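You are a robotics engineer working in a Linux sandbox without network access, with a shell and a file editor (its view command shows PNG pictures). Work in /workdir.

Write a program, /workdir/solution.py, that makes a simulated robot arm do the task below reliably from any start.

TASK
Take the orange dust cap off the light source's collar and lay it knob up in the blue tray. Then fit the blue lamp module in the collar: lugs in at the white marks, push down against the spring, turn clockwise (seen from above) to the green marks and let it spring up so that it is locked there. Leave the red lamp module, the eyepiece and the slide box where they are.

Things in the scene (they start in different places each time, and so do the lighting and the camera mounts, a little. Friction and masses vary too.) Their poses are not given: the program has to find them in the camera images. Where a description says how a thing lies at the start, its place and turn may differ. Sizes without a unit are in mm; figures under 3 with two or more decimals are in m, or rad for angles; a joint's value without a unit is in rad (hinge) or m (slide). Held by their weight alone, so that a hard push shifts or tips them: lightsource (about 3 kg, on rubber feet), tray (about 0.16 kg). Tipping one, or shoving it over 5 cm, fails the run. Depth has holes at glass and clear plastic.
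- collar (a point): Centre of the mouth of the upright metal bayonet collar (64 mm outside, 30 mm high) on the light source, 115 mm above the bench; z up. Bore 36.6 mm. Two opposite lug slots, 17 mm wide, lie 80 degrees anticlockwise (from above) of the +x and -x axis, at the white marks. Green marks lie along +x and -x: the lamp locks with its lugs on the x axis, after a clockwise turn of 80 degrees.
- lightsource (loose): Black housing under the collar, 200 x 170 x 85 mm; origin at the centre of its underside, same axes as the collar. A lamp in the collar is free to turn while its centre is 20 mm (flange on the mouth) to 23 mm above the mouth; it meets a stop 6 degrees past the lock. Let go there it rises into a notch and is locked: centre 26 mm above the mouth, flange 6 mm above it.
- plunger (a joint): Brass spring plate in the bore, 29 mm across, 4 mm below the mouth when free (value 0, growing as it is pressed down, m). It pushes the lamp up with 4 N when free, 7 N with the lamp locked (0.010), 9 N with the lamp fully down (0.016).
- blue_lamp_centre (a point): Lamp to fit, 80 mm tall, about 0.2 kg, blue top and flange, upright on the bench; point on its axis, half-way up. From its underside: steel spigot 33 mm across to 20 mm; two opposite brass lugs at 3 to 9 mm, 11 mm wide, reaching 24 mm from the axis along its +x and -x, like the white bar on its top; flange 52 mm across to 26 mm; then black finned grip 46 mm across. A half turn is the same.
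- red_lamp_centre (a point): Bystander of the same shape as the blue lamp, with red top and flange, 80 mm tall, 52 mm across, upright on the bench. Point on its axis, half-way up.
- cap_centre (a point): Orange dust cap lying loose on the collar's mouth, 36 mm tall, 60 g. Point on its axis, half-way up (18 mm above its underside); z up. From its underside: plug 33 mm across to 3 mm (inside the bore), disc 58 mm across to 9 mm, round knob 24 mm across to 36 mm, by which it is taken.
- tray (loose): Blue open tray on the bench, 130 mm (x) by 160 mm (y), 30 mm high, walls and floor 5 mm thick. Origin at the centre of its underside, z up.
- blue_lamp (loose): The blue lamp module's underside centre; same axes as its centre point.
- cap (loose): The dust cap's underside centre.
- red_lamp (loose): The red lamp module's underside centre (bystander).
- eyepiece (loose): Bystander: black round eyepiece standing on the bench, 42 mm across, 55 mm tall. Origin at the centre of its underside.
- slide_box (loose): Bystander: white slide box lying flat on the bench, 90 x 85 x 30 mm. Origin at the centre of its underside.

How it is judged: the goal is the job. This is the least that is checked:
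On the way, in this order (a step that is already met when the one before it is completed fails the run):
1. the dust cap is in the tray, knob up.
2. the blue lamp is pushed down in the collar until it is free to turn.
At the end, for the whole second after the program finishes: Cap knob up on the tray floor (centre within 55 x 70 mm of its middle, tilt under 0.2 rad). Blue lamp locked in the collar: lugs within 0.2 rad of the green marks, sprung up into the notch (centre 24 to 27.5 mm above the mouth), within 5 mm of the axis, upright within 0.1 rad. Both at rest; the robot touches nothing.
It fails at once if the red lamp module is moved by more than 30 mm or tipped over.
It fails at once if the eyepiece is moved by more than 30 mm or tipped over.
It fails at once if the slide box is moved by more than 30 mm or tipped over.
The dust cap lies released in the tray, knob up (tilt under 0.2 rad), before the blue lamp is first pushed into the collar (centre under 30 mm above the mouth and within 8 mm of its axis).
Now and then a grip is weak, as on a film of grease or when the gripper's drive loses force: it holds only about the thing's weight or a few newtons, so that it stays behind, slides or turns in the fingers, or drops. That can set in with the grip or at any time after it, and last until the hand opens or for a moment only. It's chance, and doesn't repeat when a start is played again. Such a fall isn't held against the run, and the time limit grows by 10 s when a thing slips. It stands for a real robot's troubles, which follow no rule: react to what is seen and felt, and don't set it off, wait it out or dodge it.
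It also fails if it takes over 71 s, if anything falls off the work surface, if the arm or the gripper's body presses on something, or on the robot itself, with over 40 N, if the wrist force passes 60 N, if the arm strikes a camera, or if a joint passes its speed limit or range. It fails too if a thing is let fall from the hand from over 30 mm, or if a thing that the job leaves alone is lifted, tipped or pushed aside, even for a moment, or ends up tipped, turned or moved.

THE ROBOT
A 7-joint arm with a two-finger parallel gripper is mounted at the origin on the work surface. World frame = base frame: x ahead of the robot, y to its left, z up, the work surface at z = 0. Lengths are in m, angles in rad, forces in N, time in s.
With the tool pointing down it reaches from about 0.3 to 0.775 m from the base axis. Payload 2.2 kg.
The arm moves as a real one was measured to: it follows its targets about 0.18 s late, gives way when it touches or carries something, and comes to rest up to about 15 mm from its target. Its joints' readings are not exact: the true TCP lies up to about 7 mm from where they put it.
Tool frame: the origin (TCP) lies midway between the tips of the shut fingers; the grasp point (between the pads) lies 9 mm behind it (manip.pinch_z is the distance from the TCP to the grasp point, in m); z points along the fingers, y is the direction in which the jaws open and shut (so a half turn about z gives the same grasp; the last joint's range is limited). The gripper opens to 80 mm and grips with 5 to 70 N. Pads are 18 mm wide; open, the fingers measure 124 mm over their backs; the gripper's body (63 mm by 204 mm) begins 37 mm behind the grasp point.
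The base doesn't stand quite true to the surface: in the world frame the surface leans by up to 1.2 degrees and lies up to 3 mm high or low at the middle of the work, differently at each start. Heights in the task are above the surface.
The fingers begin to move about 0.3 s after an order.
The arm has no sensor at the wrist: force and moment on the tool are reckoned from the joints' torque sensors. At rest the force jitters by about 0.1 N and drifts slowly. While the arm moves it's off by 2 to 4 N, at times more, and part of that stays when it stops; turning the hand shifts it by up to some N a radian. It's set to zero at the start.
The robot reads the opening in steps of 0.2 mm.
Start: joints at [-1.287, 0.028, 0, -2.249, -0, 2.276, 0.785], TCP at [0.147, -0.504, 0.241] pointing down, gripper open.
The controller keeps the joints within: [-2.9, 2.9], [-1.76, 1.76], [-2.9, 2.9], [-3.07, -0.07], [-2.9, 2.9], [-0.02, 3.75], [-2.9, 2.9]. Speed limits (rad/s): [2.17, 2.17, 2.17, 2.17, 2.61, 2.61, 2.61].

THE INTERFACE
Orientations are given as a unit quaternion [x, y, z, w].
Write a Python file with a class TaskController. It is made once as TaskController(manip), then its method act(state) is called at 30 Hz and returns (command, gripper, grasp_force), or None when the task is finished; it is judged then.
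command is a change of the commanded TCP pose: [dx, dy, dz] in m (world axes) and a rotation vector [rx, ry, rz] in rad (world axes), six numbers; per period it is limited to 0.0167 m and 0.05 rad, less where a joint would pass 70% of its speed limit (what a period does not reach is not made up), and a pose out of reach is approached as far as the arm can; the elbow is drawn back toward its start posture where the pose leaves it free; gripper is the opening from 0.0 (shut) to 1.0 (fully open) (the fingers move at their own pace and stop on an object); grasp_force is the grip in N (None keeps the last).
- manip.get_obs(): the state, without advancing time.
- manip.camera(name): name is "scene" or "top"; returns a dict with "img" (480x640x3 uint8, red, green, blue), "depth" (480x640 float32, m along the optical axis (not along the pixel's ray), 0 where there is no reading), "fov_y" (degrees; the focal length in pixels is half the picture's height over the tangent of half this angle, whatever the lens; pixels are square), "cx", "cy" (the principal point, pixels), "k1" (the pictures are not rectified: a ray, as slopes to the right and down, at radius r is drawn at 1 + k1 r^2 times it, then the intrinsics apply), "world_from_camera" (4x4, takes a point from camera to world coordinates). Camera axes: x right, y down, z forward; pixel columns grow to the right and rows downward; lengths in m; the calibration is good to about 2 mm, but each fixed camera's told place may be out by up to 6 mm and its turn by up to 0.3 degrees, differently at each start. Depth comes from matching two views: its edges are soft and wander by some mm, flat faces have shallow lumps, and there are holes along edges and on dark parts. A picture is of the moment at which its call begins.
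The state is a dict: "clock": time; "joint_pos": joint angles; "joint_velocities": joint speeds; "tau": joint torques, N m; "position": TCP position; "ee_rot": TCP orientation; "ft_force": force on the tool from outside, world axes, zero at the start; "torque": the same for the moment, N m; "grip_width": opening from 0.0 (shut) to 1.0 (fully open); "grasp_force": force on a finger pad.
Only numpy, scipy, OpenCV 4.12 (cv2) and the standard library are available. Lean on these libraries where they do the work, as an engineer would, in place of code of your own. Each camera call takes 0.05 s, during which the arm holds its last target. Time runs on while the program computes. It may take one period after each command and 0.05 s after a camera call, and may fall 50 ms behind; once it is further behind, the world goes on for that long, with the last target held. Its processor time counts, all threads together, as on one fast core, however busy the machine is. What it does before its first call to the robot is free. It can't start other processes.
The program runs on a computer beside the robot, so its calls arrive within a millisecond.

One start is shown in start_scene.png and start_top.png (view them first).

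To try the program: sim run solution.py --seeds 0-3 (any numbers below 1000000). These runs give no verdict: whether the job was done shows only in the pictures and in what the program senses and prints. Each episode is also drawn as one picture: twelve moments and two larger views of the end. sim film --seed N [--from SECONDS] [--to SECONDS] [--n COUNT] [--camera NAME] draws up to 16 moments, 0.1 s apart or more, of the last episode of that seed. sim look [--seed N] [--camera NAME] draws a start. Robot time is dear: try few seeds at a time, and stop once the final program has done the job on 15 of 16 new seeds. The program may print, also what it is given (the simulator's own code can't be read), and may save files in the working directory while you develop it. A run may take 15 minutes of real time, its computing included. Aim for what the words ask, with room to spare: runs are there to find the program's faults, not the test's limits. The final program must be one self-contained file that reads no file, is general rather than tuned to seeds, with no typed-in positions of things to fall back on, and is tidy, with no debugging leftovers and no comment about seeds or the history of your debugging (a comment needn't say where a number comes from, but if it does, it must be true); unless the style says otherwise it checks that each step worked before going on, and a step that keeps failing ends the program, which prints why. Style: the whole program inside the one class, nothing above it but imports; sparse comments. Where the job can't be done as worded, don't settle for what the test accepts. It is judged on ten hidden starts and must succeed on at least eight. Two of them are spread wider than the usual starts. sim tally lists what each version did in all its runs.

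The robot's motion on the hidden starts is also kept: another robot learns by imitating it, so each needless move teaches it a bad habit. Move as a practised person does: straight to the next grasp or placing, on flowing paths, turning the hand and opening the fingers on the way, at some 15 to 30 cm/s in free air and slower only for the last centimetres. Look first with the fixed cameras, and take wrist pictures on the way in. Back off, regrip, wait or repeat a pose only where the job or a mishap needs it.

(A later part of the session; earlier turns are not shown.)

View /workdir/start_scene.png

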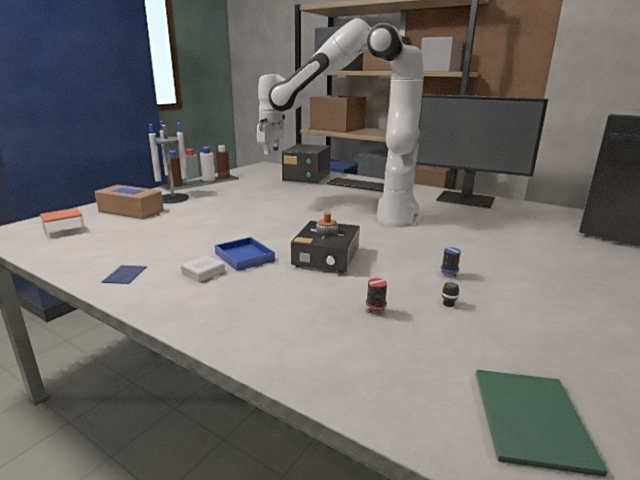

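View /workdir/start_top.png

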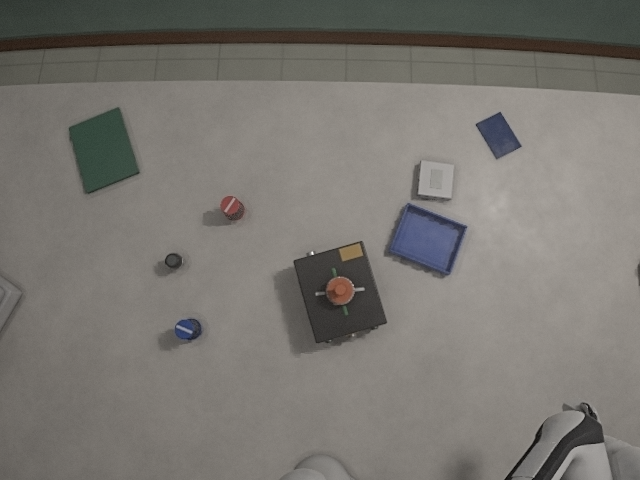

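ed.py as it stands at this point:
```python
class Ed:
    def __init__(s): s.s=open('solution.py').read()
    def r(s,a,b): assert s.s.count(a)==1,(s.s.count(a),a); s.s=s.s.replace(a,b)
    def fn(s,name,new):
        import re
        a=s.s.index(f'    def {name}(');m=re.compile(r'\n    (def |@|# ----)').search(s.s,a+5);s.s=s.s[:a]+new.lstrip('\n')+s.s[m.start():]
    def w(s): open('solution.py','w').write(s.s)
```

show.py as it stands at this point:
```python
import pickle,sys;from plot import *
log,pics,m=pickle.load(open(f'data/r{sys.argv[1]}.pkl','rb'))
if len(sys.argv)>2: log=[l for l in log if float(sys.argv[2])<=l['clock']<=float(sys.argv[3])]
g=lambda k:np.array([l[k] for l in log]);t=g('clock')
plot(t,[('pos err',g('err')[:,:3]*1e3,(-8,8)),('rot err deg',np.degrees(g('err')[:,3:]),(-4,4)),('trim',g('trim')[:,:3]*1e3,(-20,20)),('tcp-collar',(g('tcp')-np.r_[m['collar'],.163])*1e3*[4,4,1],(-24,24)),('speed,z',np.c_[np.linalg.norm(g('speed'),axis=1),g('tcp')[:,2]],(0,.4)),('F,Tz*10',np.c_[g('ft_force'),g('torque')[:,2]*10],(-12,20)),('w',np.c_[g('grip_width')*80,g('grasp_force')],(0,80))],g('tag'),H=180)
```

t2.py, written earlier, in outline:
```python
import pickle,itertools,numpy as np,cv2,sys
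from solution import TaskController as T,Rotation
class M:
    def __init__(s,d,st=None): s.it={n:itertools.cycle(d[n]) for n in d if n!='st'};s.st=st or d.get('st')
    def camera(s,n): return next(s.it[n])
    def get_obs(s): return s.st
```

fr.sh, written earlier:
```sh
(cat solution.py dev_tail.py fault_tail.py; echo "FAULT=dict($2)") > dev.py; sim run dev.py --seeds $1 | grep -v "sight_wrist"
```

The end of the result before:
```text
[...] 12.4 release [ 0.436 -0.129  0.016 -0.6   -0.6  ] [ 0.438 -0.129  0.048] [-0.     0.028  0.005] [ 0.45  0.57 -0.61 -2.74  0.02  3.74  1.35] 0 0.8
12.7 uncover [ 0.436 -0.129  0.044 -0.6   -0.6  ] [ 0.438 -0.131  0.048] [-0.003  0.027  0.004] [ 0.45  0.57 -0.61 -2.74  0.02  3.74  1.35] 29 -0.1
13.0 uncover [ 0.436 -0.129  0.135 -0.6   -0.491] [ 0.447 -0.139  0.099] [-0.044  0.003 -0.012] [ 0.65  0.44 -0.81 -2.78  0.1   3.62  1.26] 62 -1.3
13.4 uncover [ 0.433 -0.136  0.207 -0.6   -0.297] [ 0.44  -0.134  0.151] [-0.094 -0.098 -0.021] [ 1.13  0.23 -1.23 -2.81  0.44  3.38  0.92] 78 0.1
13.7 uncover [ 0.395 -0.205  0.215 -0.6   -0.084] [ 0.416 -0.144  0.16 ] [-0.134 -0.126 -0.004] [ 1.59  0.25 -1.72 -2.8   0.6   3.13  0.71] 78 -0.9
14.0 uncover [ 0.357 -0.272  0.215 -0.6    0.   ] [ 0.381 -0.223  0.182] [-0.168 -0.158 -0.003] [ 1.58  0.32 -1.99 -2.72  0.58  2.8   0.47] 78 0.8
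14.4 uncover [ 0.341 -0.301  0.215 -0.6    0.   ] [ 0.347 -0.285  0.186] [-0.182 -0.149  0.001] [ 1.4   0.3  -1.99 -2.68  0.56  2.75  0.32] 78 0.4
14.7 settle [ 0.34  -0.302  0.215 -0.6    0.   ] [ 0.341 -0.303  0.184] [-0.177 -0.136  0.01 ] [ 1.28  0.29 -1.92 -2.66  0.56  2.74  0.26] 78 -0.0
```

```bash
cd /workdir; python3 - <<'E'
from ed import Ed
e=Ed()
e.r('''        self.trim = np.clip(self.trim + ki * self.DT * self.error, -limit, limit)
''','''        wanted = self.trim + ki * self.DT * self.error
        self.trim = np.clip(wanted, -limit, limit)
        # In free air, more than friction explains means that the arm dropped part of a command: send it again.
        again = (wanted - self.trim) * (self.held_axes.all() and abs(self.lift) < 10)
''')
e.r('''        return self.bench_rot.apply([step, spin]).ravel()''','''        return self.bench_rot.apply([step + again[:3], spin + again[3:]]).ravel()''')
e.r('np.linalg.norm(turn) * rate','np.linalg.norm(turn * [1, 2]) * rate')
e.r('''            return [goal]
''','''            return [goal] if start[2] > top - 0.005 else [self.over(goal, top), goal]
''')
e.r('''        wrist_radius = np.linalg.norm((poses[:, :3] - 0.22 * frames[..., 2])[:, :2], axis=1)
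        strain = (60 * np.maximum(abs(wrist_radius - 0.52) - 0.18, 0)
                  + 10 * np.maximum(abs(self.twist(poses.T) - self.MID_TWIST) - 2, 0))
''','''        radius, twist = np.hypot(poses[:, 0], poses[:, 1]), self.twist(poses.T)
        wrist_radius = np.linalg.norm(poses[:, :2] - 0.22 * frames[:, :2, 2], axis=1)
        lean_to_base = -poses[:, 4] * np.cos(twist)
        strain = (60 * np.maximum(wrist_radius - 0.68, 0) + 30 * np.maximum(lean_to_base - radius + 0.05, 0)
                  + 6 * np.maximum(abs(twist - self.MID_TWIST) - 2, 0))
''')
e.r('''        next_grasp = self.roomiest(self.poses_at(self.over(self.open_spot(point), 0.017), to_top), 0.08, self.twist(grasp))
''','''        poses = self.poses_at(self.over(self.open_spot(point), 0.017), to_top)
        costs = gaussian_filter1d(self.crowding(poses, 0.08), 6, mode="nearest")
        next_grasp = poses[np.argmin(costs + 0.1 * abs(self.TWISTS - self.twist(grasp)))]
''')
e.r('np.arange(0.4, 0.63, 0.02)','np.arange(0.42, 0.59, 0.02)')
e.r('''            if self.speed[2] > -0.008 and (self.lift - zero > 3 and self.error[2] < -0.001 or self.error[2] < -0.006):''','''            behind = -self.error[2]
            if abs(self.speed[2]) < 0.008 and behind > (0.001 if self.lift - zero > 3 else 0.009):''')
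e.w()
E
sh fr.sh 12 "cap=.06"; sh fr.sh 9 "lamp=.13"
```

```text
seed 12: ran (15.66 s, 0.38 s of it while the program computed)
  peaks (forces smoothed over 0.04 s; joint_speed as a share of its limit): {'wrist_N': 3.04, 'joint_speed': 0.71}
  printed:
      t=0.0 find_lamp [-156.5  283.5  -75. ] [0. 0. 1.] -55.0 cpu 0.023
      t=2.9 sight_fingers [ 5.4 -5.   1.7] tilt [0.7 1.8 0. ] cpu 0.017
      INJECT cap t=5.1
      t=7.1 find_cap [ 428.  -123.4   26.6] [ 0.7177 -0.4944 -0.4905] tray [ 435.2 -310.2] cpu 0.107
      t=7.5 find_cap [ 428.2 -123.5   24.7] [ 0.7213 -0.4838 -0.4957] tray [ 435.2 -310.2] cpu 0.112
      t=13.8 find_cap [ 423.  -118.4   27. ] [ 0.4928 -0.7264 -0.4791] tray [ 435.2 -310.2] cpu 0.128
      t=14.1 find_cap [ 423.1 -118.7   24.8] [ 0.4907 -0.7249 -0.4835] tray [ 435.2 -310.2] cpu 0.112
    Stopped: a fallen thing lies where the hand has no room to take it.
    log 350886
    grip changes [(4.6, 30), (5.4, 0)]
seed 12 drawn, picture: /workdir/pics/film_29_12.png
1 run
seed 9: ran (49.48 s, 0.72 s of it while the program computed)
  peaks (forces smoothed over 0.04 s; joint_speed as a share of its limit): {'wrist_N': 19.94, 'joint_speed': 0.7}
  printed:
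      t=0.0 find_lamp [ 33.6 459.7 -75. ] [0. 0. 1.] -62.2 cpu 0.020
      t=2.6 sight_fingers [-2.3 -5.1  0.2] tilt [-2.2 -1.3  0. ] cpu 0.009
      plan [0.5743 0.3317 0.048  1.4238 0.    ] -0.659648868440836
      t=10.5 find_cap [ 470.1 -409.4    4.7] [0. 0. 1.] tray [ 467.8 -410. ] cpu 0.004
      INJECT lamp t=12.6
      t=14.2 find_lamp [ -5.1 416.7 -51.9] [-0.9832  0.1823 -0.0099] None cpu 0.148
      t=14.6 find_lamp [ -4.3 415.5 -50. ] [-0.9766  0.2084 -0.054 ] None cpu 0.156
      t=24.7 find_lamp [-255.1  560.4  -46.2] [ 0.9859  0.0062 -0.1671] None cpu 0.164
      t=25.1 find_lamp [-254.7  555.9  -47.5] [ 0.9901  0.0555 -0.1289] None cpu 0.200
      t=36.1 find_lamp [-191.5  574.6  -75. ] [0. 0. 1.] 43.7 cpu 0.024
      plan [0.3492 0.4467 0.048  2.7573 0.    ] -2.5076858765883436
      t=41.6 sight_lamp [-1.6  1.3 -1. ] cpu 0.013
      t=42.0 sight_lamp [-2.6  1.9 -1. ] cpu 0.015
      t=42.7 push [ 3.8 -0.2  5.1] F -3.0
      t=43.3 push [ 2.5 -0.3 -8.3] F 1.4
      t=43.8 lock [  2.6  -0.4 -19.9] F 13.7
      t=45.4 ease_up [  1.7  -2.5 -19.8] F 15.3
      t=47.9 find_lamp [ 1.8  0.8 26.9] [0. 0. 1.] 1.2 cpu 0.024
    Done: the cap is in the tray and the lamp is locked.
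    log 374770
    grip changes [(4.0, 30), (12.1, 60), (12.9, 0), (18.0, 50), (21.4, 22), (21.4, 15), (21.5, 70), (28.9, 59), (31.0, 45), (31.0, 16), (31.0, 11), (31.1, 70), (38.5, 60)]
seed 9 drawn, picture: /workdir/pics/film_30_9.png
1 run
```

View /workdir/pics/film_29_12.png

View /workdir/pics/film_30_9.png

```bash
cd /workdir; cat > lg.py <<'E'
import pickle,numpy as np,sys
np.set_printoptions(precision=3,suppress=True,linewidth=200)
k,a,b,n=sys.argv[1],*map(float,sys.argv[2:])
for l in pickle.load(open(f'data/r{k}.pkl','rb'))[0][::int(n)]:
    if a<l['clock']<b: print('%.1f'%l['clock'],l['tag'],l['pose'],l['tcp'],l['joint_pos'].round(2),'w%.1f g%.0f F%.1f'%(l['grip_width']*80,l['grasp_force'],l['lift']))
E
python3 lg.py 350886 9.5 12 5
```

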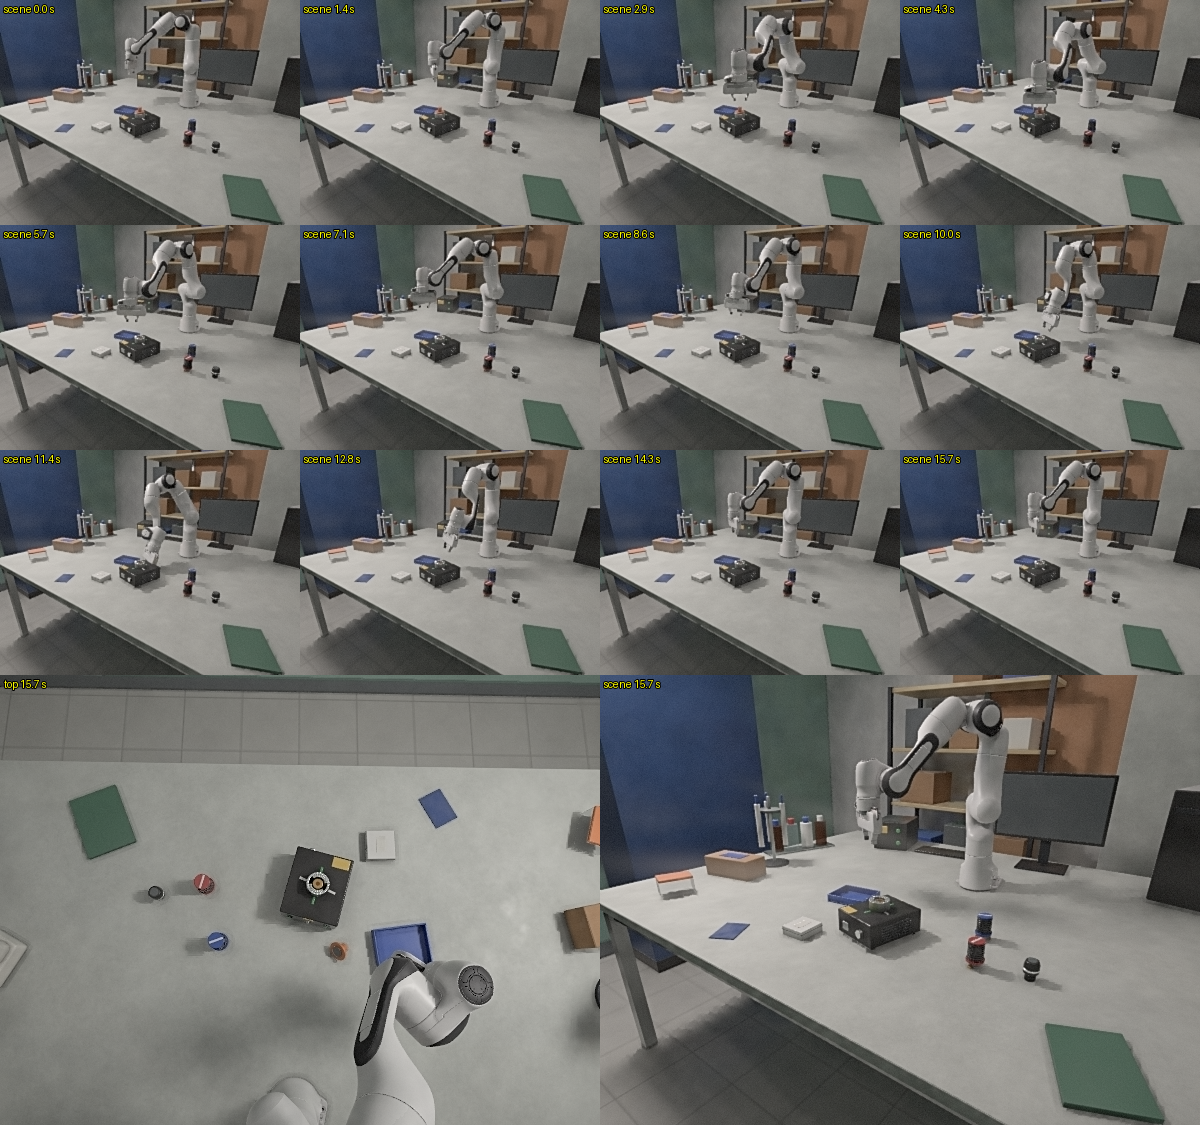

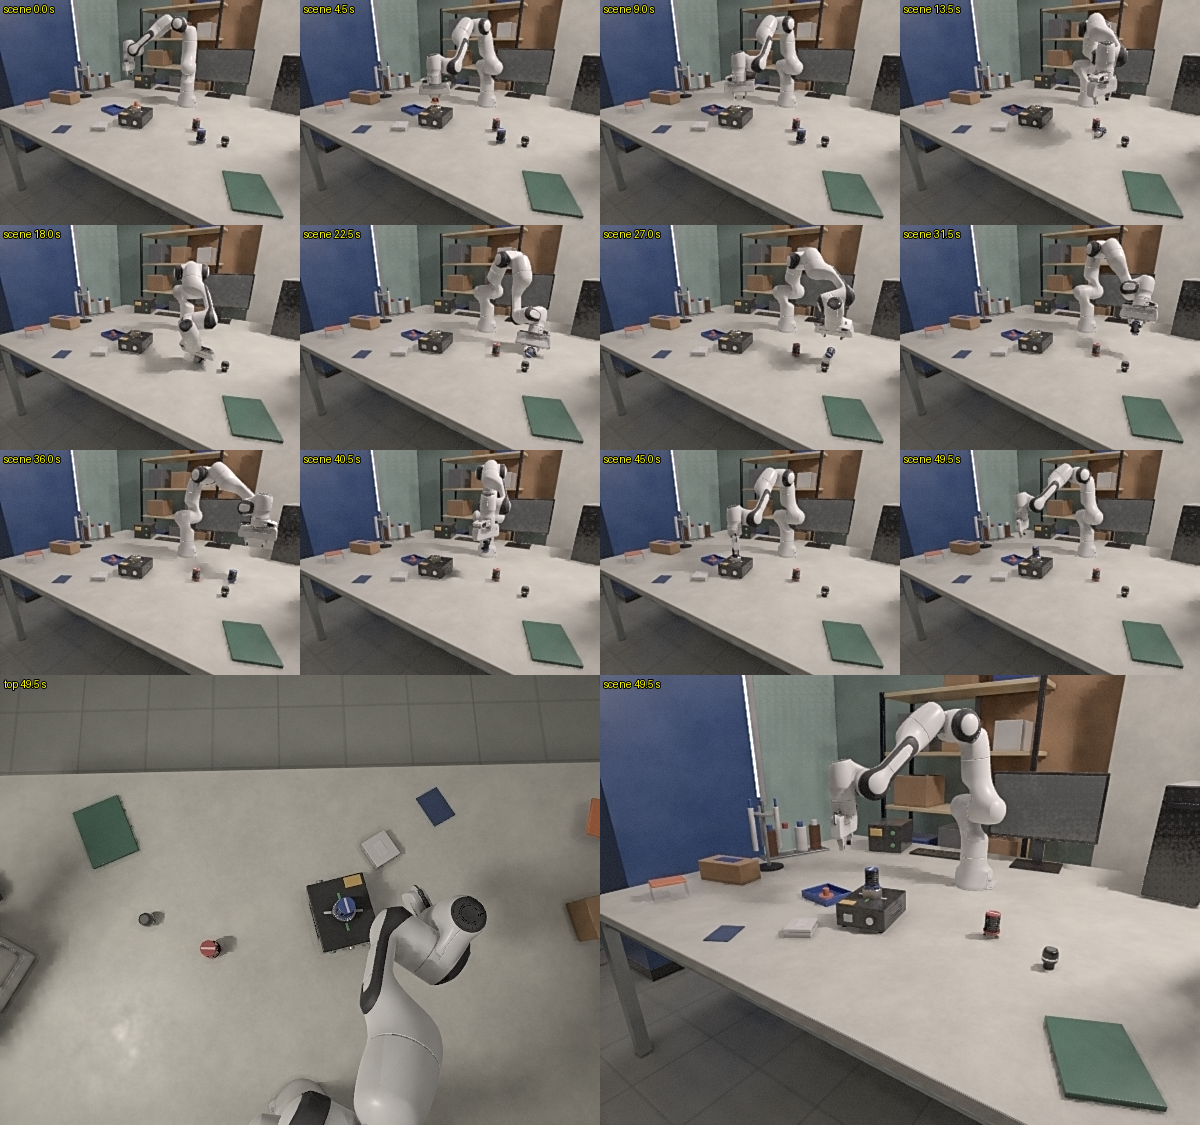

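```text
9.6 reach [ 0.435 -0.128  0.024 -0.591 -0.4  ] [ 0.423 -0.136  0.14 ] [-0.72 -0.    0.29 -2.75 -0.69  3.09  1.46] w78.1 g0 F0.8
9.7 reach [ 0.435 -0.128  0.015 -0.591 -0.4  ] [ 0.427 -0.135  0.131] [-0.69  0.05  0.22 -2.7  -0.99  3.11  1.75] w78.1 g0 F1.3
9.9 settle [ 0.435 -0.128  0.014 -0.591 -0.4  ] [ 0.429 -0.132  0.117] [-0.63  0.11  0.14 -2.64 -1.28  3.11  2.05] w78.1 g0 F0.6
10.1 settle [ 0.435 -0.128  0.014 -0.591 -0.4  ] [ 0.431 -0.128  0.098] [-0.58  0.19  0.09 -2.57 -1.56  3.11  2.35] w78.1 g0 F0.6
10.2 settle [ 0.435 -0.128  0.014 -0.591 -0.4  ] [ 0.43  -0.128  0.073] [-0.57  0.27  0.1  -2.49 -1.83  3.09  2.65] w78.1 g0 F1.1
10.4 settle [ 0.435 -0.128  0.014 -0.591 -0.4  ] [ 0.432 -0.127  0.038] [-0.69  0.38  0.25 -2.44 -1.98  2.98  2.82] w78.1 g0 F1.4
10.6 close [ 0.435 -0.128  0.014 -0.591 -0.4  ] [ 0.433 -0.125  0.013] [-0.87  0.49  0.43 -2.41 -2.06  2.88  2.86] w78.1 g0 F-0.0
10.7 close [ 0.435 -0.128  0.014 -0.591 -0.4  ] [ 0.437 -0.131  0.01 ] [-1.02  0.55  0.55 -2.4  -2.11  2.83  2.86] w78.1 g0 F0.4
10.9 close [ 0.435 -0.128  0.014 -0.591 -0.4  ] [ 0.442 -0.132  0.01 ] [-1.09  0.58  0.62 -2.4  -2.13  2.79  2.86] w76.9 g0 F0.5
11.1 close [ 0.435 -0.128  0.014 -0.591 -0.4  ] [ 0.442 -0.128  0.011] [-1.09  0.58  0.64 -2.4  -2.13  2.78  2.86] w62.3 g0 F-0.1
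11.2 close [ 0.435 -0.128  0.014 -0.591 -0.4  ] [ 0.44  -0.127  0.01 ] [-1.09  0.58  0.64 -2.41 -2.13  2.78  2.86] w46.1 g2 F-1.2
11.4 release [ 0.435 -0.128  0.014 -0.591 -0.4  ] [ 0.438 -0.127  0.011] [-1.09  0.57  0.64 -2.42 -2.11  2.78  2.85] w42.9 g53 F-0.7
11.6 release [ 0.435 -0.128  0.014 -0.591 -0.4  ] [ 0.436 -0.128  0.013] [-1.09  0.56  0.64 -2.42 -2.1   2.78  2.84] w42.9 g53 F0.7
11.7 uncover [ 0.435 -0.128  0.015 -0.591 -0.4  ] [ 0.435 -0.128  0.014] [-1.09  0.55  0.64 -2.43 -2.1   2.78  2.84] w55.5 g0 F0.7
11.9 uncover [ 0.435 -0.128  0.035 -0.591 -0.4  ] [ 0.435 -0.129  0.015] [-1.09  0.55  0.64 -2.43 -2.09  2.78  2.83] w71.8 g0 F1.2
```

```bash
cd /workdir; python3 - <<'E'
from ed import Ed
e=Ed()
e.r('radius, twist = np.hypot(poses[:, 0], poses[:, 1]), self.twist(poses.T)','twist = self.twist(poses.T)')
e.r('30 * np.maximum(lean_to_base - radius + 0.05, 0)','10 * np.maximum(lean_to_base - 0.2, 0)')
e.r('def close(self, width, force):','def close(self, width, force, slack=0.008):')
e.r('opening, self.held_width = self.opening, width','opening = self.opening')
e.r('''            there = self.holding()
''','''            self.held_width = np.clip(self.width, width - slack, width + slack)
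            there = self.holding() and abs(self.width - width) < slack
''')
e.r('self.close(width, 50)','self.close(width, 50, slack=0.035)')
e.r('costs.min() > 2 * self','costs.min() > 2.5 * self')
e.r('''        for _ in self.wait(1.0):
            if np.linalg.norm(self.tcp''','''        for _ in self.wait(1.5):
            if np.linalg.norm(self.tcp''')
e.w()
E
sh fr.sh 12 "cap=.06"; sh fr.sh 8 "cap=.06,end=30"
```

```text
seed 12: ran (40.38 s, 0.43 s of it while the program computed)
  peaks (forces smoothed over 0.04 s; joint_speed as a share of its limit): {'wrist_N': 19.79, 'joint_speed': 0.7}
  printed:
      t=0.0 find_lamp [-156.5  283.5  -75. ] [0. 0. 1.] -55.0 cpu 0.028
      t=2.9 sight_fingers [ 5.4 -5.   1.7] tilt [0.7 1.8 0. ] cpu 0.014
      INJECT cap t=5.1
      t=7.1 find_cap [ 428.  -123.4   26.6] [ 0.7177 -0.4944 -0.4905] tray [ 435.2 -310.2] cpu 0.096
      t=7.5 find_cap [ 427.6 -124.2   26.7] [ 0.7262 -0.466  -0.5054] tray [ 435.2 -310.2] cpu 0.100
      t=15.9 find_cap [386.3 134.7  25.4] [ 0.7045  0.5283 -0.4739] tray [ 435.2 -310.2] cpu 0.108
      t=16.3 find_cap [386.4 134.4  25.7] [ 0.6893  0.5318 -0.4919] tray [ 435.2 -310.2] cpu 0.128
      plan [0.4523 0.2243 0.048  1.8104 0.    ] -0.7855880949228011
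      t=28.9 find_cap [ 442.7 -308.3    4.7] [0. 0. 1.] tray [ 435.2 -310.2] cpu 0.004
      t=32.3 sight_lamp [ 0.9  3.3 -1. ] cpu 0.017
      t=32.8 sight_lamp [ 3.9  2.8 -1.5] cpu 0.014
      t=33.4 push [ 1.5 -3.6  4.3] F -1.0
      t=34.0 push [-0.7 -3.6 -9.1] F 5.5
      t=34.7 lock [ -0.6  -3.4 -20.6] F 13.7
      t=36.3 ease_up [ -1.3  -1.5 -20.2] F 15.1
      t=38.9 find_lamp [ 1.5  0.3 26.3] [0. 0. 1.] -6.1 cpu 0.016
    Done: the cap is in the tray and the lamp is locked.
    log 350886
    grip changes [(4.6, 30), (5.4, 0), (10.3, 50), (20.9, 30), (30.4, 60)]
seed 12 drawn, picture: /workdir/pics/film_31_12.png
1 run
seed 8: ran (27.29 s, 0.09 s of it while the program computed)
  peaks (forces smoothed over 0.04 s; joint_speed as a share of its limit): {'wrist_N': 16.96, 'joint_speed': 0.63}
  printed:
      t=0.0 find_lamp [ 63.3 210.7 -75. ] [0. 0. 1.] 16.5 cpu 0.024
      t=3.2 sight_fingers [4.  1.5 1.3] tilt [1.3 0.4 0. ] cpu 0.010
      INJECT cap t=5.4
      t=7.2 find_cap [ 513.3 -112.6   -1. ] [0. 0. 1.] tray [ 386.1 -208.6] cpu 0.004
      plan [0.6082 0.319  0.048  1.4831 0.    ] 1.1074419480145834
      t=15.8 find_cap [ 393.9 -216.1    4. ] [0. 0. 1.] tray [ 386.1 -208.6] cpu 0.008
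      t=19.2 sight_lamp [ 1.5 -1.2  0.5] cpu 0.016
      t=19.8 sight_lamp [ 1.9 -0.3  1.5] cpu 0.015
      t=20.4 push [-3.6 -0.3  3.1] F -2.0
      t=21.1 push [ 0.   0.6 -9.9] F 3.7
      t=21.8 lock [  0.3   0.9 -22. ] F 12.8
      t=23.4 ease_up [  3.2   2.4 -22.3] F 14.1
      t=25.8 find_lamp [ 1.2  0.1 28.1] [0. 0. 1.] -1.4 cpu 0.016
    Done: the cap is in the tray and the lamp is locked.
    log 388174
    grip changes [(4.9, 30), (5.7, 0), (10.1, 30), (17.6, 60)]
seed 8 drawn, picture: /workdir/pics/film_32_8.png
1 run
```

```bash
cd /workdir; python3 show.py 350886 28 39; cat > t9.py <<'E'
from t2 import *
r=[]
for k in sys.argv[1:]:
    log,pics,m=pickle.load(open(f'data/r{k}.pkl','rb'))
    p=T(M({'top':[x[2] for x in pics[:2]]},pics[0][1]));p.fixtures=v=p.shoot('top',2);l=p.find_lamp(v)
    im=cv2.resize(np.uint8(p.sample(v,p.over(p.grid(.035)+l['base'][:2],.08)))[...,::-1],(355,355),interpolation=2);d=p.heading(l['lugs'])*200
    cv2.line(im,tuple(np.int32(177-d)),tuple(np.int32(177+d)),(0,0,255));r.append(im)
cv2.imwrite('pics/z.png',np.hstack(r))
E
python3 t9.py 350886
```

View /workdir/pics/p.png

View /workdir/pics/z.png

```bash
cd /workdir; sed -n 1,400p solution.py
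```

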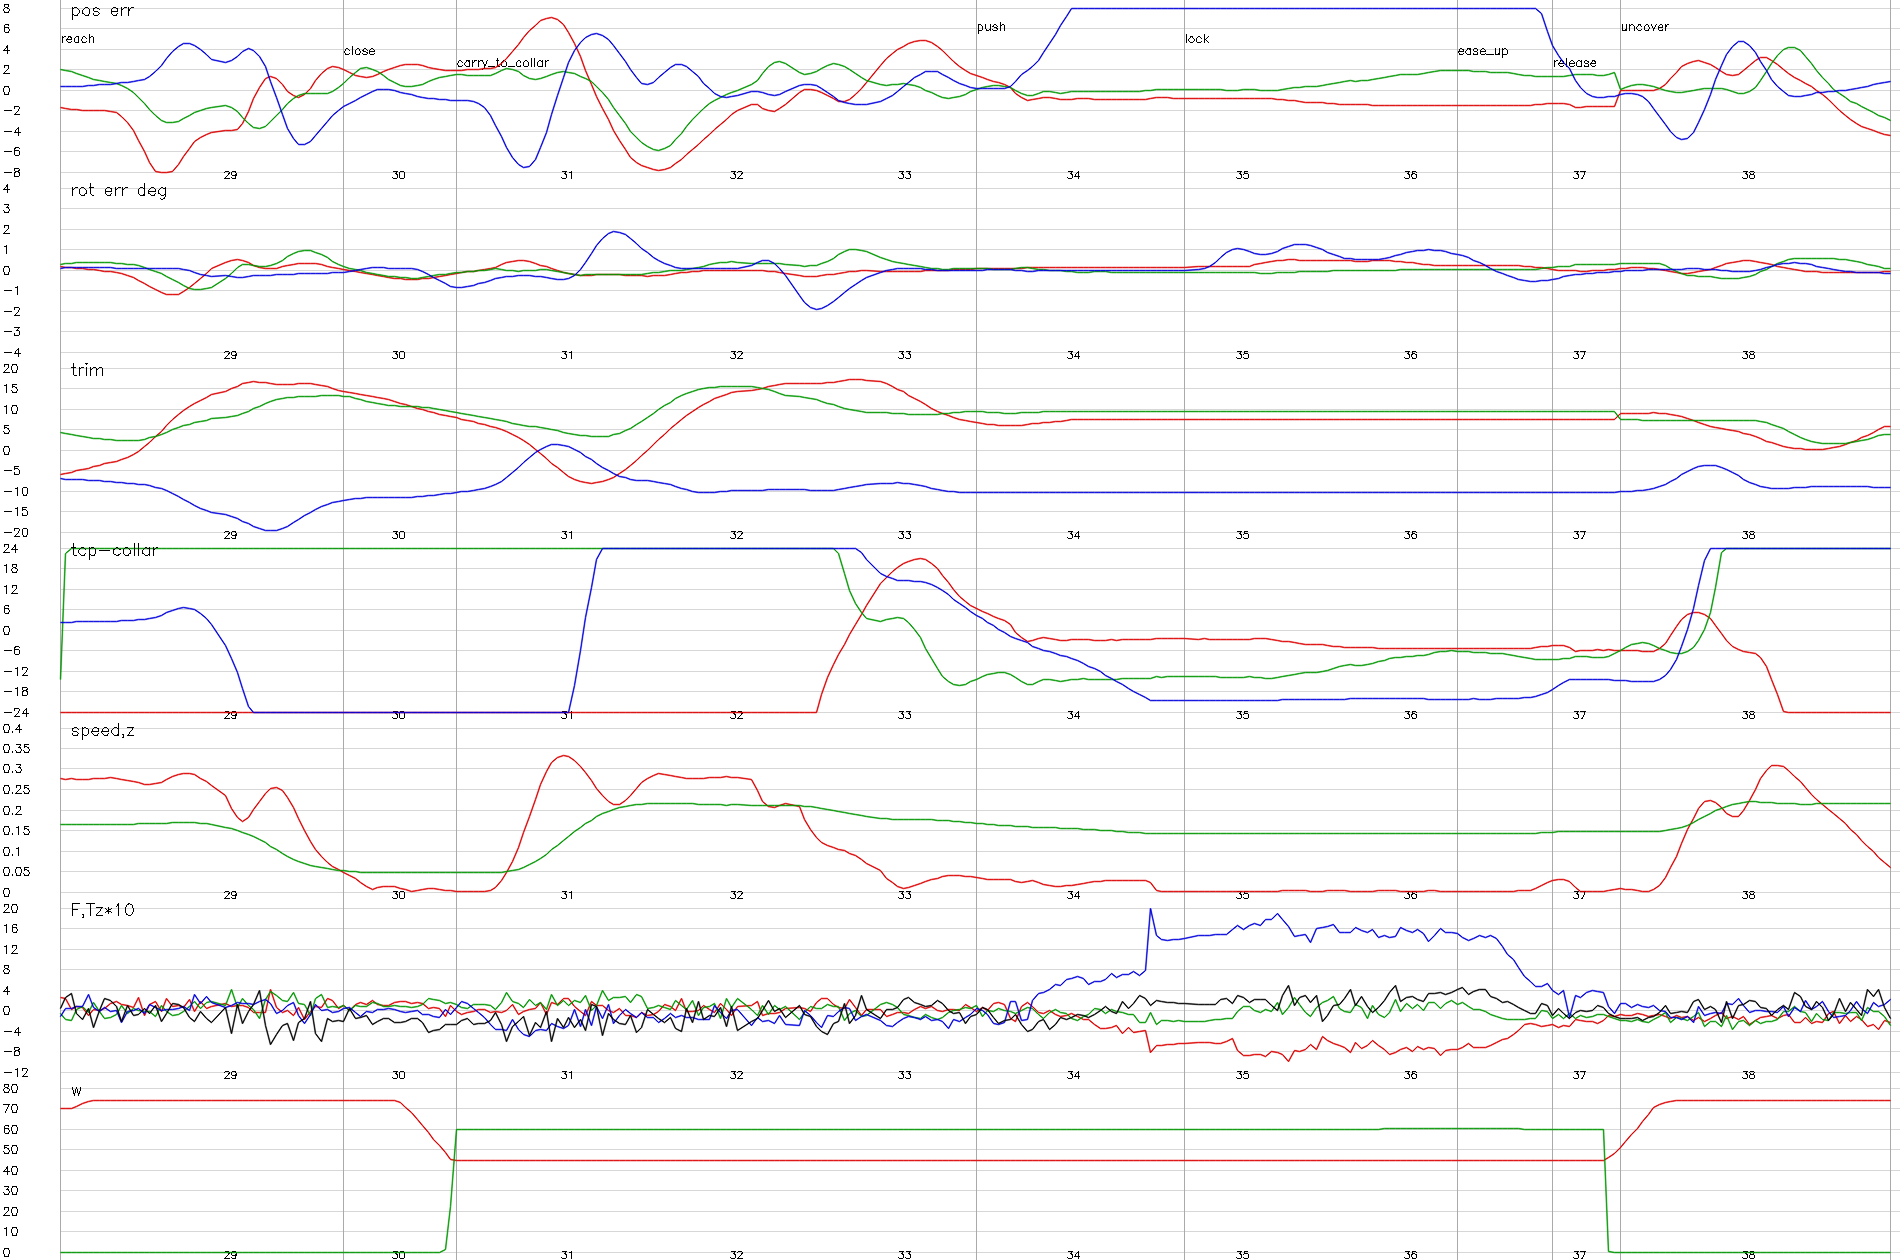

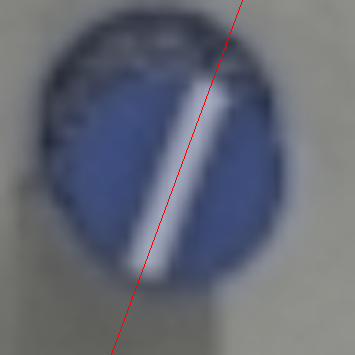

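```text
import cv2
import numpy as np
from scipy.ndimage import gaussian_filter1d
from scipy.optimize import differential_evolution, least_squares
from scipy.spatial import KDTree
from scipy.spatial.transform import Rotation


class TaskController:
    """Moves the dust cap to the tray, then locks the blue lamp in the bayonet collar.

    Everything is planned in the bench frame (z = 0 on the surface the top camera sees).
    A hand pose is [x, y, z, yaw, lean], lean being about the jaws' axis.
    The steps are generators that yield once per control period.
    """

    DT, TRIES, UP = 1 / 30, 5, np.array([0.0, 0.0, 1.0])
    HOUSING_TOP, MOUTH, TRAY_FLOOR = 0.085, 0.115, 0.005
    LAMP_TOP, SPIGOT, LAMP_WIDTH, KNOB_WIDTH, DISC_WIDTH = 0.080, 0.020, 0.046, 0.024, 0.058
    LAMP_HOLD, CAP_HOLD = 0.048, 0.016  # fingertips above the thing's underside
    LOCK_TURN = np.radians(80)
    LAMP_OPENING, CAP_OPENING = 0.074, 0.055
    # Solids as stacks of cylinders: radius, bottom, top.
    CAP_SHAPE = np.array([[16.5, 0, 3], [29, 3, 9], [12, 9, 36]]) / 1000
    LAMP_SHAPE = np.array([[16.5, 0, 20], [26, 20, 26], [23, 26, 80]]) / 1000
    TWISTS = np.arange(-1.85, 3.4, 0.05)  # hand yaws, less the arm's bearing, that the last joint allows
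    MID_TWIST, TOO_CROWDED = np.pi / 4, 2.4
    # The dark round cover on top of the wrist, in the tool frame less the last joint's turn.
    COVER_CENTRE, COVER_SLOPE, COVER_RADIUS, COVER_BULGE = np.array([0.0045, 0.003, -0.2903]), 0.2, 0.0337, 0.004
    HAND_FACE = 0.019  # from the tool axis to the broad face of the gripper's body

    class Failure(Exception):
        pass

    def __init__(self, manip):
        self.manip = manip
        self.cams = {}
        self.opening, self.squeeze = 0.08, 40.0
        self.shift, self.shift_used = np.zeros(3), np.zeros(3)
        self.held_axes, self.trim = np.ones(6), np.zeros(6)
        self.bench = self.pose = self.tilt = None
        self.lift = 0.0
        self.steps = self.job()

    def act(self, state):
        self.sense(state)
        try:
            next(self.steps)
        except StopIteration:
            return None
        except self.Failure as why:
            print(f"Stopped: {why}.")
            return None
        return self.servo(), self.opening / 0.08, self.squeeze

    # ---- The job ----

    def job(self):
        view = self.fixtures = self.shoot("top", 2)
        self.collar, self.lock_yaw = self.find_collar(view)
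        self.tray, self.tray_yaw = self.find_tray(view)
        lamp = self.find_lamp(view)
        if lamp is None:
            raise self.Failure("the blue lamp is not in view")
        self.fixtures = self.without_cap_and_lamp(view, lamp)
        self.register_scene_camera()
        self.start_servo(view["bench"])
        cap = dict(base=self.over(self.collar, self.MOUTH - 0.003), axis=self.UP)
        for _ in range(self.TRIES):
            if (yield from self.move_cap(cap)):
                plan = self.plan_lamp_grasp(lamp)
                if (yield from self.reach(plan[0], self.LAMP_OPENING, lambda seen: self.in_tray(self.find_cap(seen)))):
                    break
                self.last_held = self.over(self.tray, 0.0)
            cap = yield from self.look_for(self.find_cap, "dust cap")
            if self.in_tray(cap):
                plan = None
                break
        else:
            raise self.Failure("the dust cap could not be laid in the tray")
        for _ in range(self.TRIES):
            if lamp["lugs"] is None:
                yield from self.stand_lamp(lamp)
            else:
                if plan is None:
                    plan = self.plan_lamp_grasp(lamp)
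                    yield from self.reach(plan[0], self.LAMP_OPENING)
                yield from self.fit_lamp(lamp, plan[1])
            plan = None
            lamp = yield from self.look_for(self.find_lamp, "blue lamp")
            if self.locked(lamp):
                print("Done: the cap is in the tray and the lamp is locked.")
                return
        raise self.Failure("the lamp could not be locked in the collar")

    def in_tray(self, cap):
        """Knob up with the whole disc between the walls, where it can only lie flat."""
        if cap is None:
            return False
        x, y = abs(Rotation.from_euler("z", -self.tray_yaw).apply(cap["base"] - self.over(self.tray, 0.0))[:2])
        return x < 0.048 and y < 0.033 and cap["base"][2] < 0.015 and cap["axis"][2] > 0.8

    def engaged(self, lamp):
        return np.linalg.norm(lamp["base"] - self.over(self.collar, self.MOUTH - 0.016)) < 0.007

    def locked(self, lamp):
        if lamp["lugs"] is None or not self.engaged(lamp):
            return False
        risen = lamp["base"][2] > self.MOUTH - 0.0152
        return abs(self.half_turn(lamp["lugs"] - self.lock_yaw)) < (0.12 if risen else 0.08)

    def move_cap(self, cap):
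        """Take the cap toward the tray; True if it was let go there."""
        slant = np.arccos(cap["axis"][2])
        opening, width, lean, height = self.CAP_OPENING, self.KNOB_WIDTH, 0.0, self.CAP_HOLD
        knob, disc = cap["base"] + np.outer([self.CAP_HOLD, 0.006], cap["axis"])
        if slant < 0.25:
            # Broadside to the scene camera, which can then see both pads.
            yaw = self.bearing(self.cams["scene"]["pose"][:3, 3] - knob)
            twist = self.twist(self.pose) + self.half_turn(yaw - self.bearing(knob) - self.twist(self.pose))
            grasp = self.roomiest(self.poses_at(knob), opening, twist)
        elif slant < 0.8:
            grasp = self.roomiest(self.poses_along(knob, cap["axis"], [slant], 0.0), opening)
        else:
            opening, width = 0.08, self.DISC_WIDTH
            grasp = self.roomiest(self.poses_along(disc, cap["axis"], [np.pi / 4], self.manip.pinch_z), opening)
            if self.crowding(grasp[None], opening)[0] > self.TOO_CROWDED:
                yield from self.bring_into_open(disc, cap["axis"], width)
                return False
            righted = min(slant - 0.5, np.pi / 2)
            lean, height = grasp[4] - np.sign(grasp[4]) * righted, width / 2 * np.sin(slant - righted)
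        poses = self.poses_at(self.over(self.tray, self.TRAY_FLOOR + height), lean)
        place = self.roomiest(poses, width + 0.02, self.twist(grasp))
        yield from self.reach(grasp, opening)
        return (yield from self.close(width, 30)) and (yield from self.put(place, min(width + 0.02, 0.07)))

    def plan_lamp_grasp(self, lamp):
        """Grasp pose, and the turn of the hand that brings the lugs to the slots."""
        grasp = lamp["base"] + self.LAMP_HOLD * self.UP
        swing = self.bearing(self.collar) - self.bearing(grasp)
        turn = self.lock_yaw + self.LOCK_TURN - lamp["lugs"] - swing
        if self.engaged(lamp):
            turns = np.c_[[self.half_turn(turn - self.LOCK_TURN / 2) + self.LOCK_TURN / 2]]
        else:
            turns = self.half_turn(turn) + np.pi * np.c_[[-1, 0, 1]]
        poses = self.poses_at(grasp)
        cost = (self.crowding(poses, self.LAMP_OPENING) + abs(turns)
                + 0.7 * abs(self.TWISTS - self.twist(self.pose)))
        entry = self.TWISTS + turns
        cost[(entry < self.TWISTS[0] + self.LOCK_TURN + 0.3) | (entry > self.TWISTS[-1] - 0.3)] = np.inf
        i, j = np.unravel_index(np.argmin(cost), cost.shape)
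        return poses[j], turns[i, 0] + swing

    def fit_lamp(self, lamp, turn):
        """From open fingers about the lamp to open fingers again, however far it got."""
        if not (yield from self.close(self.LAMP_WIDTH, 60)):
            return
        entry, hold = self.yaw + turn, self.tcp[2] - lamp["base"][2]
        if not self.engaged(lamp):
            off_centre = (lamp["base"] - self.tcp)[:2] @ self.heading(self.yaw)
            mouth = self.collar - off_centre * self.heading(entry)
            hold = yield from self.carry_to_collar(mouth, entry, hold)
            if hold is None:
                return
        outcome = yield from self.insert(hold)
        if outcome == "blocked":
            print("The lamp does not enter; putting it down to take it afresh.")
            self.hold_position()
            poses = self.poses_at(self.over(self.open_spot(self.tcp), hold))
            yield from self.put(self.roomiest(poses, self.LAMP_OPENING), self.LAMP_OPENING)
            return
        if outcome == "seated":
            # Lugs that had to be swept in have entered at the edge of their slots.
            swept = self.pose[3] - entry
            yield from self.lock(self.pose[3] + np.clip(swept, -0.06, 0.06) - self.LOCK_TURN
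                                 if not self.engaged(lamp) else entry - self.LOCK_TURN)
        yield from self.release(self.LAMP_OPENING)

    def carry_to_collar(self, mouth, yaw, hold):
        """Bring the spigot just over the bore; returns the fingertips' height on the lamp, None if it got away."""
        hover = self.over(mouth, self.MOUTH + hold + 0.016)
        seen, sighted = [], False
        for left in self.move(self.route(hover, hover[2] + 0.035), yaw):
            if not self.holding():
                return None
            if left < 0.08 and not sighted:
                sighted = self.sight_wrist() is not None
            elif left < 0.03 and not seen:
                seen.append(self.sight_lamp(hold))
                if seen[0][2] < -0.007:
                    break
            yield
        yield from self.settle(0.008)
        seen.append(self.sight_lamp(hold))
        axes = np.array(self.sight_axes(self.cams["scene"], self.collar))
        seen = np.array([[*axes @ (self.collar - mouth), 0.0], *seen])
        weights = 1.0 * np.isfinite(seen)
        weights[0] = 0.3, 0.1, 0.01
        offset = np.average(np.nan_to_num(seen), 0, weights)
        if abs(offset[2]) > 0.005:
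            hold -= offset[2]
        mouth = self.collar - offset[:2] @ axes
        rim = self.MOUTH + hold
        yield from self.move([self.over(mouth, rim + 0.012), self.over(mouth, rim)], speed=0.03, end_speed=0.025, blend=0.003)
        return hold if self.holding() else None

    def insert(self, hold):
        """Push the lamp down until its flange is on the mouth: "seated", "blocked" or "lost"."""
        zero = self.lift
        for _ in range(self.TRIES):
            rim = self.MOUTH + hold
            self.held_axes[2] = 0
            yield from self.push(zero + 9, rim - 0.008)
            if self.tcp[2] > rim - 0.007 and not (yield from self.feel_for_way_in(zero + 8, rim)):
                return "blocked" if self.holding() else "lost"
            self.held_axes[:2] = 0
            yield from self.push(zero + 14, rim - 0.045)
            if not self.holding():
                return "lost"
            seat = self.MOUTH - self.SPIGOT
            seen = self.flange_height(self.shoot("scene"), self.collar, seat - 0.008, self.MOUTH + 0.008)
            if seen > seat + 0.009:
                hold = self.tcp[2] - seen
                self.hold_position(2)
            elif self.tcp[2] - hold > seat - 0.007:
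                return "seated"
            else:
                print("The lamp slid in the fingers; taking a new grip.")
                rest = self.MOUTH - 0.004
                yield from self.ease_up(self.tcp[2] + rest - seat)
                yield from self.release(self.LAMP_OPENING)
                yield from self.move([self.over(self.pose, rest + self.LAMP_HOLD)])
                if not (yield from self.close(self.LAMP_WIDTH, 60)):
                    return "lost"
                hold = self.tcp[2] - rest
        return "blocked"

    def feel_for_way_in(self, force, rim):
        """Pressing lightly, spiral until the spigot drops into the bore, then sweep the lugs to their slots."""
        start, level = self.pose.copy(), self.tcp[2]
        for tick in self.wait(5.5):
            if self.tcp[2] < level - 0.0018 or not self.holding():
                break
            radius = 0.0085 * np.sqrt(tick * self.DT / 5.5)
            self.pose[:2] = start[:2] + radius * self.heading(2 * np.pi * radius / 0.0028)
            self.press(force)
            yield
        self.pose[:2] = self.tcp[:2] if self.tcp[2] < level - 0.0018 else start[:2]
        for tick in self.wait(4.5):
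            if self.tcp[2] < rim - 0.007 or not self.holding():
                self.pose[3] = self.yaw
                return self.holding()
            self.pose[3] = start[3] + np.interp(tick * self.DT, [0.6, 1.8, 4.2], [0, -0.4, 0.4])
            self.press(force + 1)
            yield
        return False

    def lock(self, yaw):
        torque, seat = self.state["torque"][2], self.tcp[2]
        for _ in self.move([self.pose[:3]], yaw):
            if abs(self.state["torque"][2] - torque) > 1.6:
                self.pose[3] = self.yaw
                break
            yield
        for _ in self.wait(0.5):
            if abs(self.yaw - self.pose[3]) < 0.03:
                break
            yield
        yield from self.ease_up(seat + 0.006)

    def stand_lamp(self, lamp):
        """Take a fallen lamp with the hand leaning to its top, and stand it on the bench."""
        slant, height, pinch = np.arccos(lamp["axis"][2]), 0.058, self.manip.pinch_z
        grip = lamp["base"] + height * lamp["axis"]
        grasp = self.roomiest(self.poses_along(grip, lamp["axis"], [min(slant, 0.8)], pinch), 0.08)
        if self.crowding(grasp[None], 0.08)[0] > self.TOO_CROWDED:
            yield from self.bring_into_open(grip - 0.016 * lamp["axis"], lamp["axis"], self.LAMP_WIDTH)
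            return
        lean = grasp[4] - np.sign(grasp[4]) * slant
        poses = self.poses_at(self.over(self.open_spot(grip), height - pinch * np.cos(lean)), lean)
        yield from self.reach(grasp, 0.08)
        if (yield from self.close(self.LAMP_WIDTH, 60)):
            yield from self.put(self.roomiest(poses, self.LAMP_OPENING, self.twist(grasp)), self.LAMP_OPENING)

    def bring_into_open(self, point, axis, width):
        """Lift a fallen thing as it lies and lay it where the hand has room to lean to its top."""
        opening = width + 0.02
        poses = self.poses_along(point, axis, [0.0, -0.2, -0.4, -0.6], self.manip.pinch_z)
        costs = self.crowding(poses, opening)
        if costs.min() > 2.5 * self.TOO_CROWDED:
            raise self.Failure("a fallen thing lies where the hand has no room to take it")
        grasp = poses[np.argmin(costs + 0.1 * abs(self.twist(poses.T) - self.MID_TWIST))]
        to_top = 0.8 * np.sign(self.heading(grasp[3]) @ axis[:2])
        poses = self.poses_at(self.over(self.open_spot(point), 0.017), to_top)
        costs = gaussian_filter1d(self.crowding(poses, 0.08), 6, mode="nearest")
        next_grasp = poses[np.argmin(costs + 0.1 * abs(self.TWISTS - self.twist(grasp)))]
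        yield from self.reach(grasp, opening)
        if (yield from self.close(width, 50, slack=0.035)):
            yield from self.put(np.r_[next_grasp[:4], grasp[4]], opening)

    # ---- Handling ----

    def reach(self, grasp, opening, go_on=None):
        """Arc over to a grasp, sighting the hand on the way in; gives up if go_on rejects that view."""
        top = max(self.MOUTH + 0.05, grasp[2] + 0.08)
        view = None
        for left in self.move(self.route(grasp[:3], top), *grasp[3:]):
            if left < 0.4 and self.pose[2] > self.MOUTH:
                self.opening = opening
            if left < 0.09 and view is None:
                view = self.sight_wrist()
                if go_on is not None and not go_on(view):
                    return False
            elif left < 0.035 and self.tilt is None:
                self.sight_fingers()
            yield
        yield from self.settle(0.004)
        return True

    def close(self, width, force, slack=0.008):
        """Grip a thing of a given width, afresh if the grip feels weak; False if it isn't there."""
        opening = self.opening
        for _ in range(self.TRIES):
            self.opening, self.squeeze, still = 0.0, force, 0
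            for tick in self.wait(1.5):
                before = self.width
                yield
                still = still + 1 if tick * self.DT > 0.45 and before - self.width < 0.0003 else 0
                if self.state["grasp_force"] > 0.5 * force or still > 3:
                    break
            self.held_width = np.clip(self.width, width - slack, width + slack)
            there = self.holding() and abs(self.width - width) < slack
            if there and self.state["grasp_force"] > 0.5 * force:
                return True
            yield from self.release(opening)
            if not there:
                break
        return False

    def holding(self):
        """Whether the thing is still between the fingers; a fading grip is tightened."""
        self.last_held = self.over(self.tcp + 0.3 * self.speed, np.clip(self.tcp[2], 0, self.MOUTH))
        if self.state["grasp_force"] < 0.5 * self.squeeze:
            self.squeeze = 70.0
        return abs(self.width - self.held_width) < 0.008

    def put(self, place, opening):
        """Carry the thing in hand to a place, lower it until it is borne and let go; False if it got away."""
        top = self.MOUTH + place[2] + 0.025
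        for _ in self.move(self.route(place[:3] + 0.02 * self.UP, top), *place[3:], end_speed=0.05):
            if not self.holding():
                return False
            yield
        yield from self.set_down(place[2])
        held = self.holding()
        yield from self.release(opening)
        return held

    def set_down(self, height):
        zero = self.lift
        while self.pose[2] > height - 0.02:
            self.pose[2] -= (0.05 if self.pose[2] > height + 0.003 else 0.025) * self.DT
            behind = -self.error[2]
            if abs(self.speed[2]) < 0.008 and behind > (0.001 if self.lift - zero > 3 else 0.009):
                break
            yield
        self.held_axes[:3] = 0

    def release(self, opening):
        self.opening, start = opening, self.width
        for _ in self.wait(1.0):
            if self.width > min(start + 0.006, opening - 0.002):
                break
            yield
        self.hold_position()

    def press(self, force):
        self.pose[2] -= np.clip(0.007 * (force - self.lift), -0.04, 0.04) * self.DT

    def push(self, force, floor):
        """Go down to a height, or until stopped by a force."""
        stalled = 0
        for _ in self.wait(3.0):
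            stalled = stalled + 1 if self.lift > force and self.speed[2] > -0.004 else 0
            if stalled > 2 or self.tcp[2] < floor or not self.holding():
                break
            self.press(force + 3)
            yield

    def ease_up(self, height):
        """Stop pressing, so that the spring carries the lamp and the hand up to a height."""
        yield from self.move([self.over(self.pose, height)], speed=0.08)

    def look_for(self, find, name):
        """Find a thing at rest near where it left the hand, or failing that, with the arm out of the way."""
        self.opening = max(self.opening, self.CAP_OPENING)
        yield from self.uncover(self.last_held)
        thing = find(self.shoot("top", 2))
        if thing is None:
            yield from self.move(self.route(self.start_pose[:3], self.pose[2]), self.start_pose[3], gentle=False)
```

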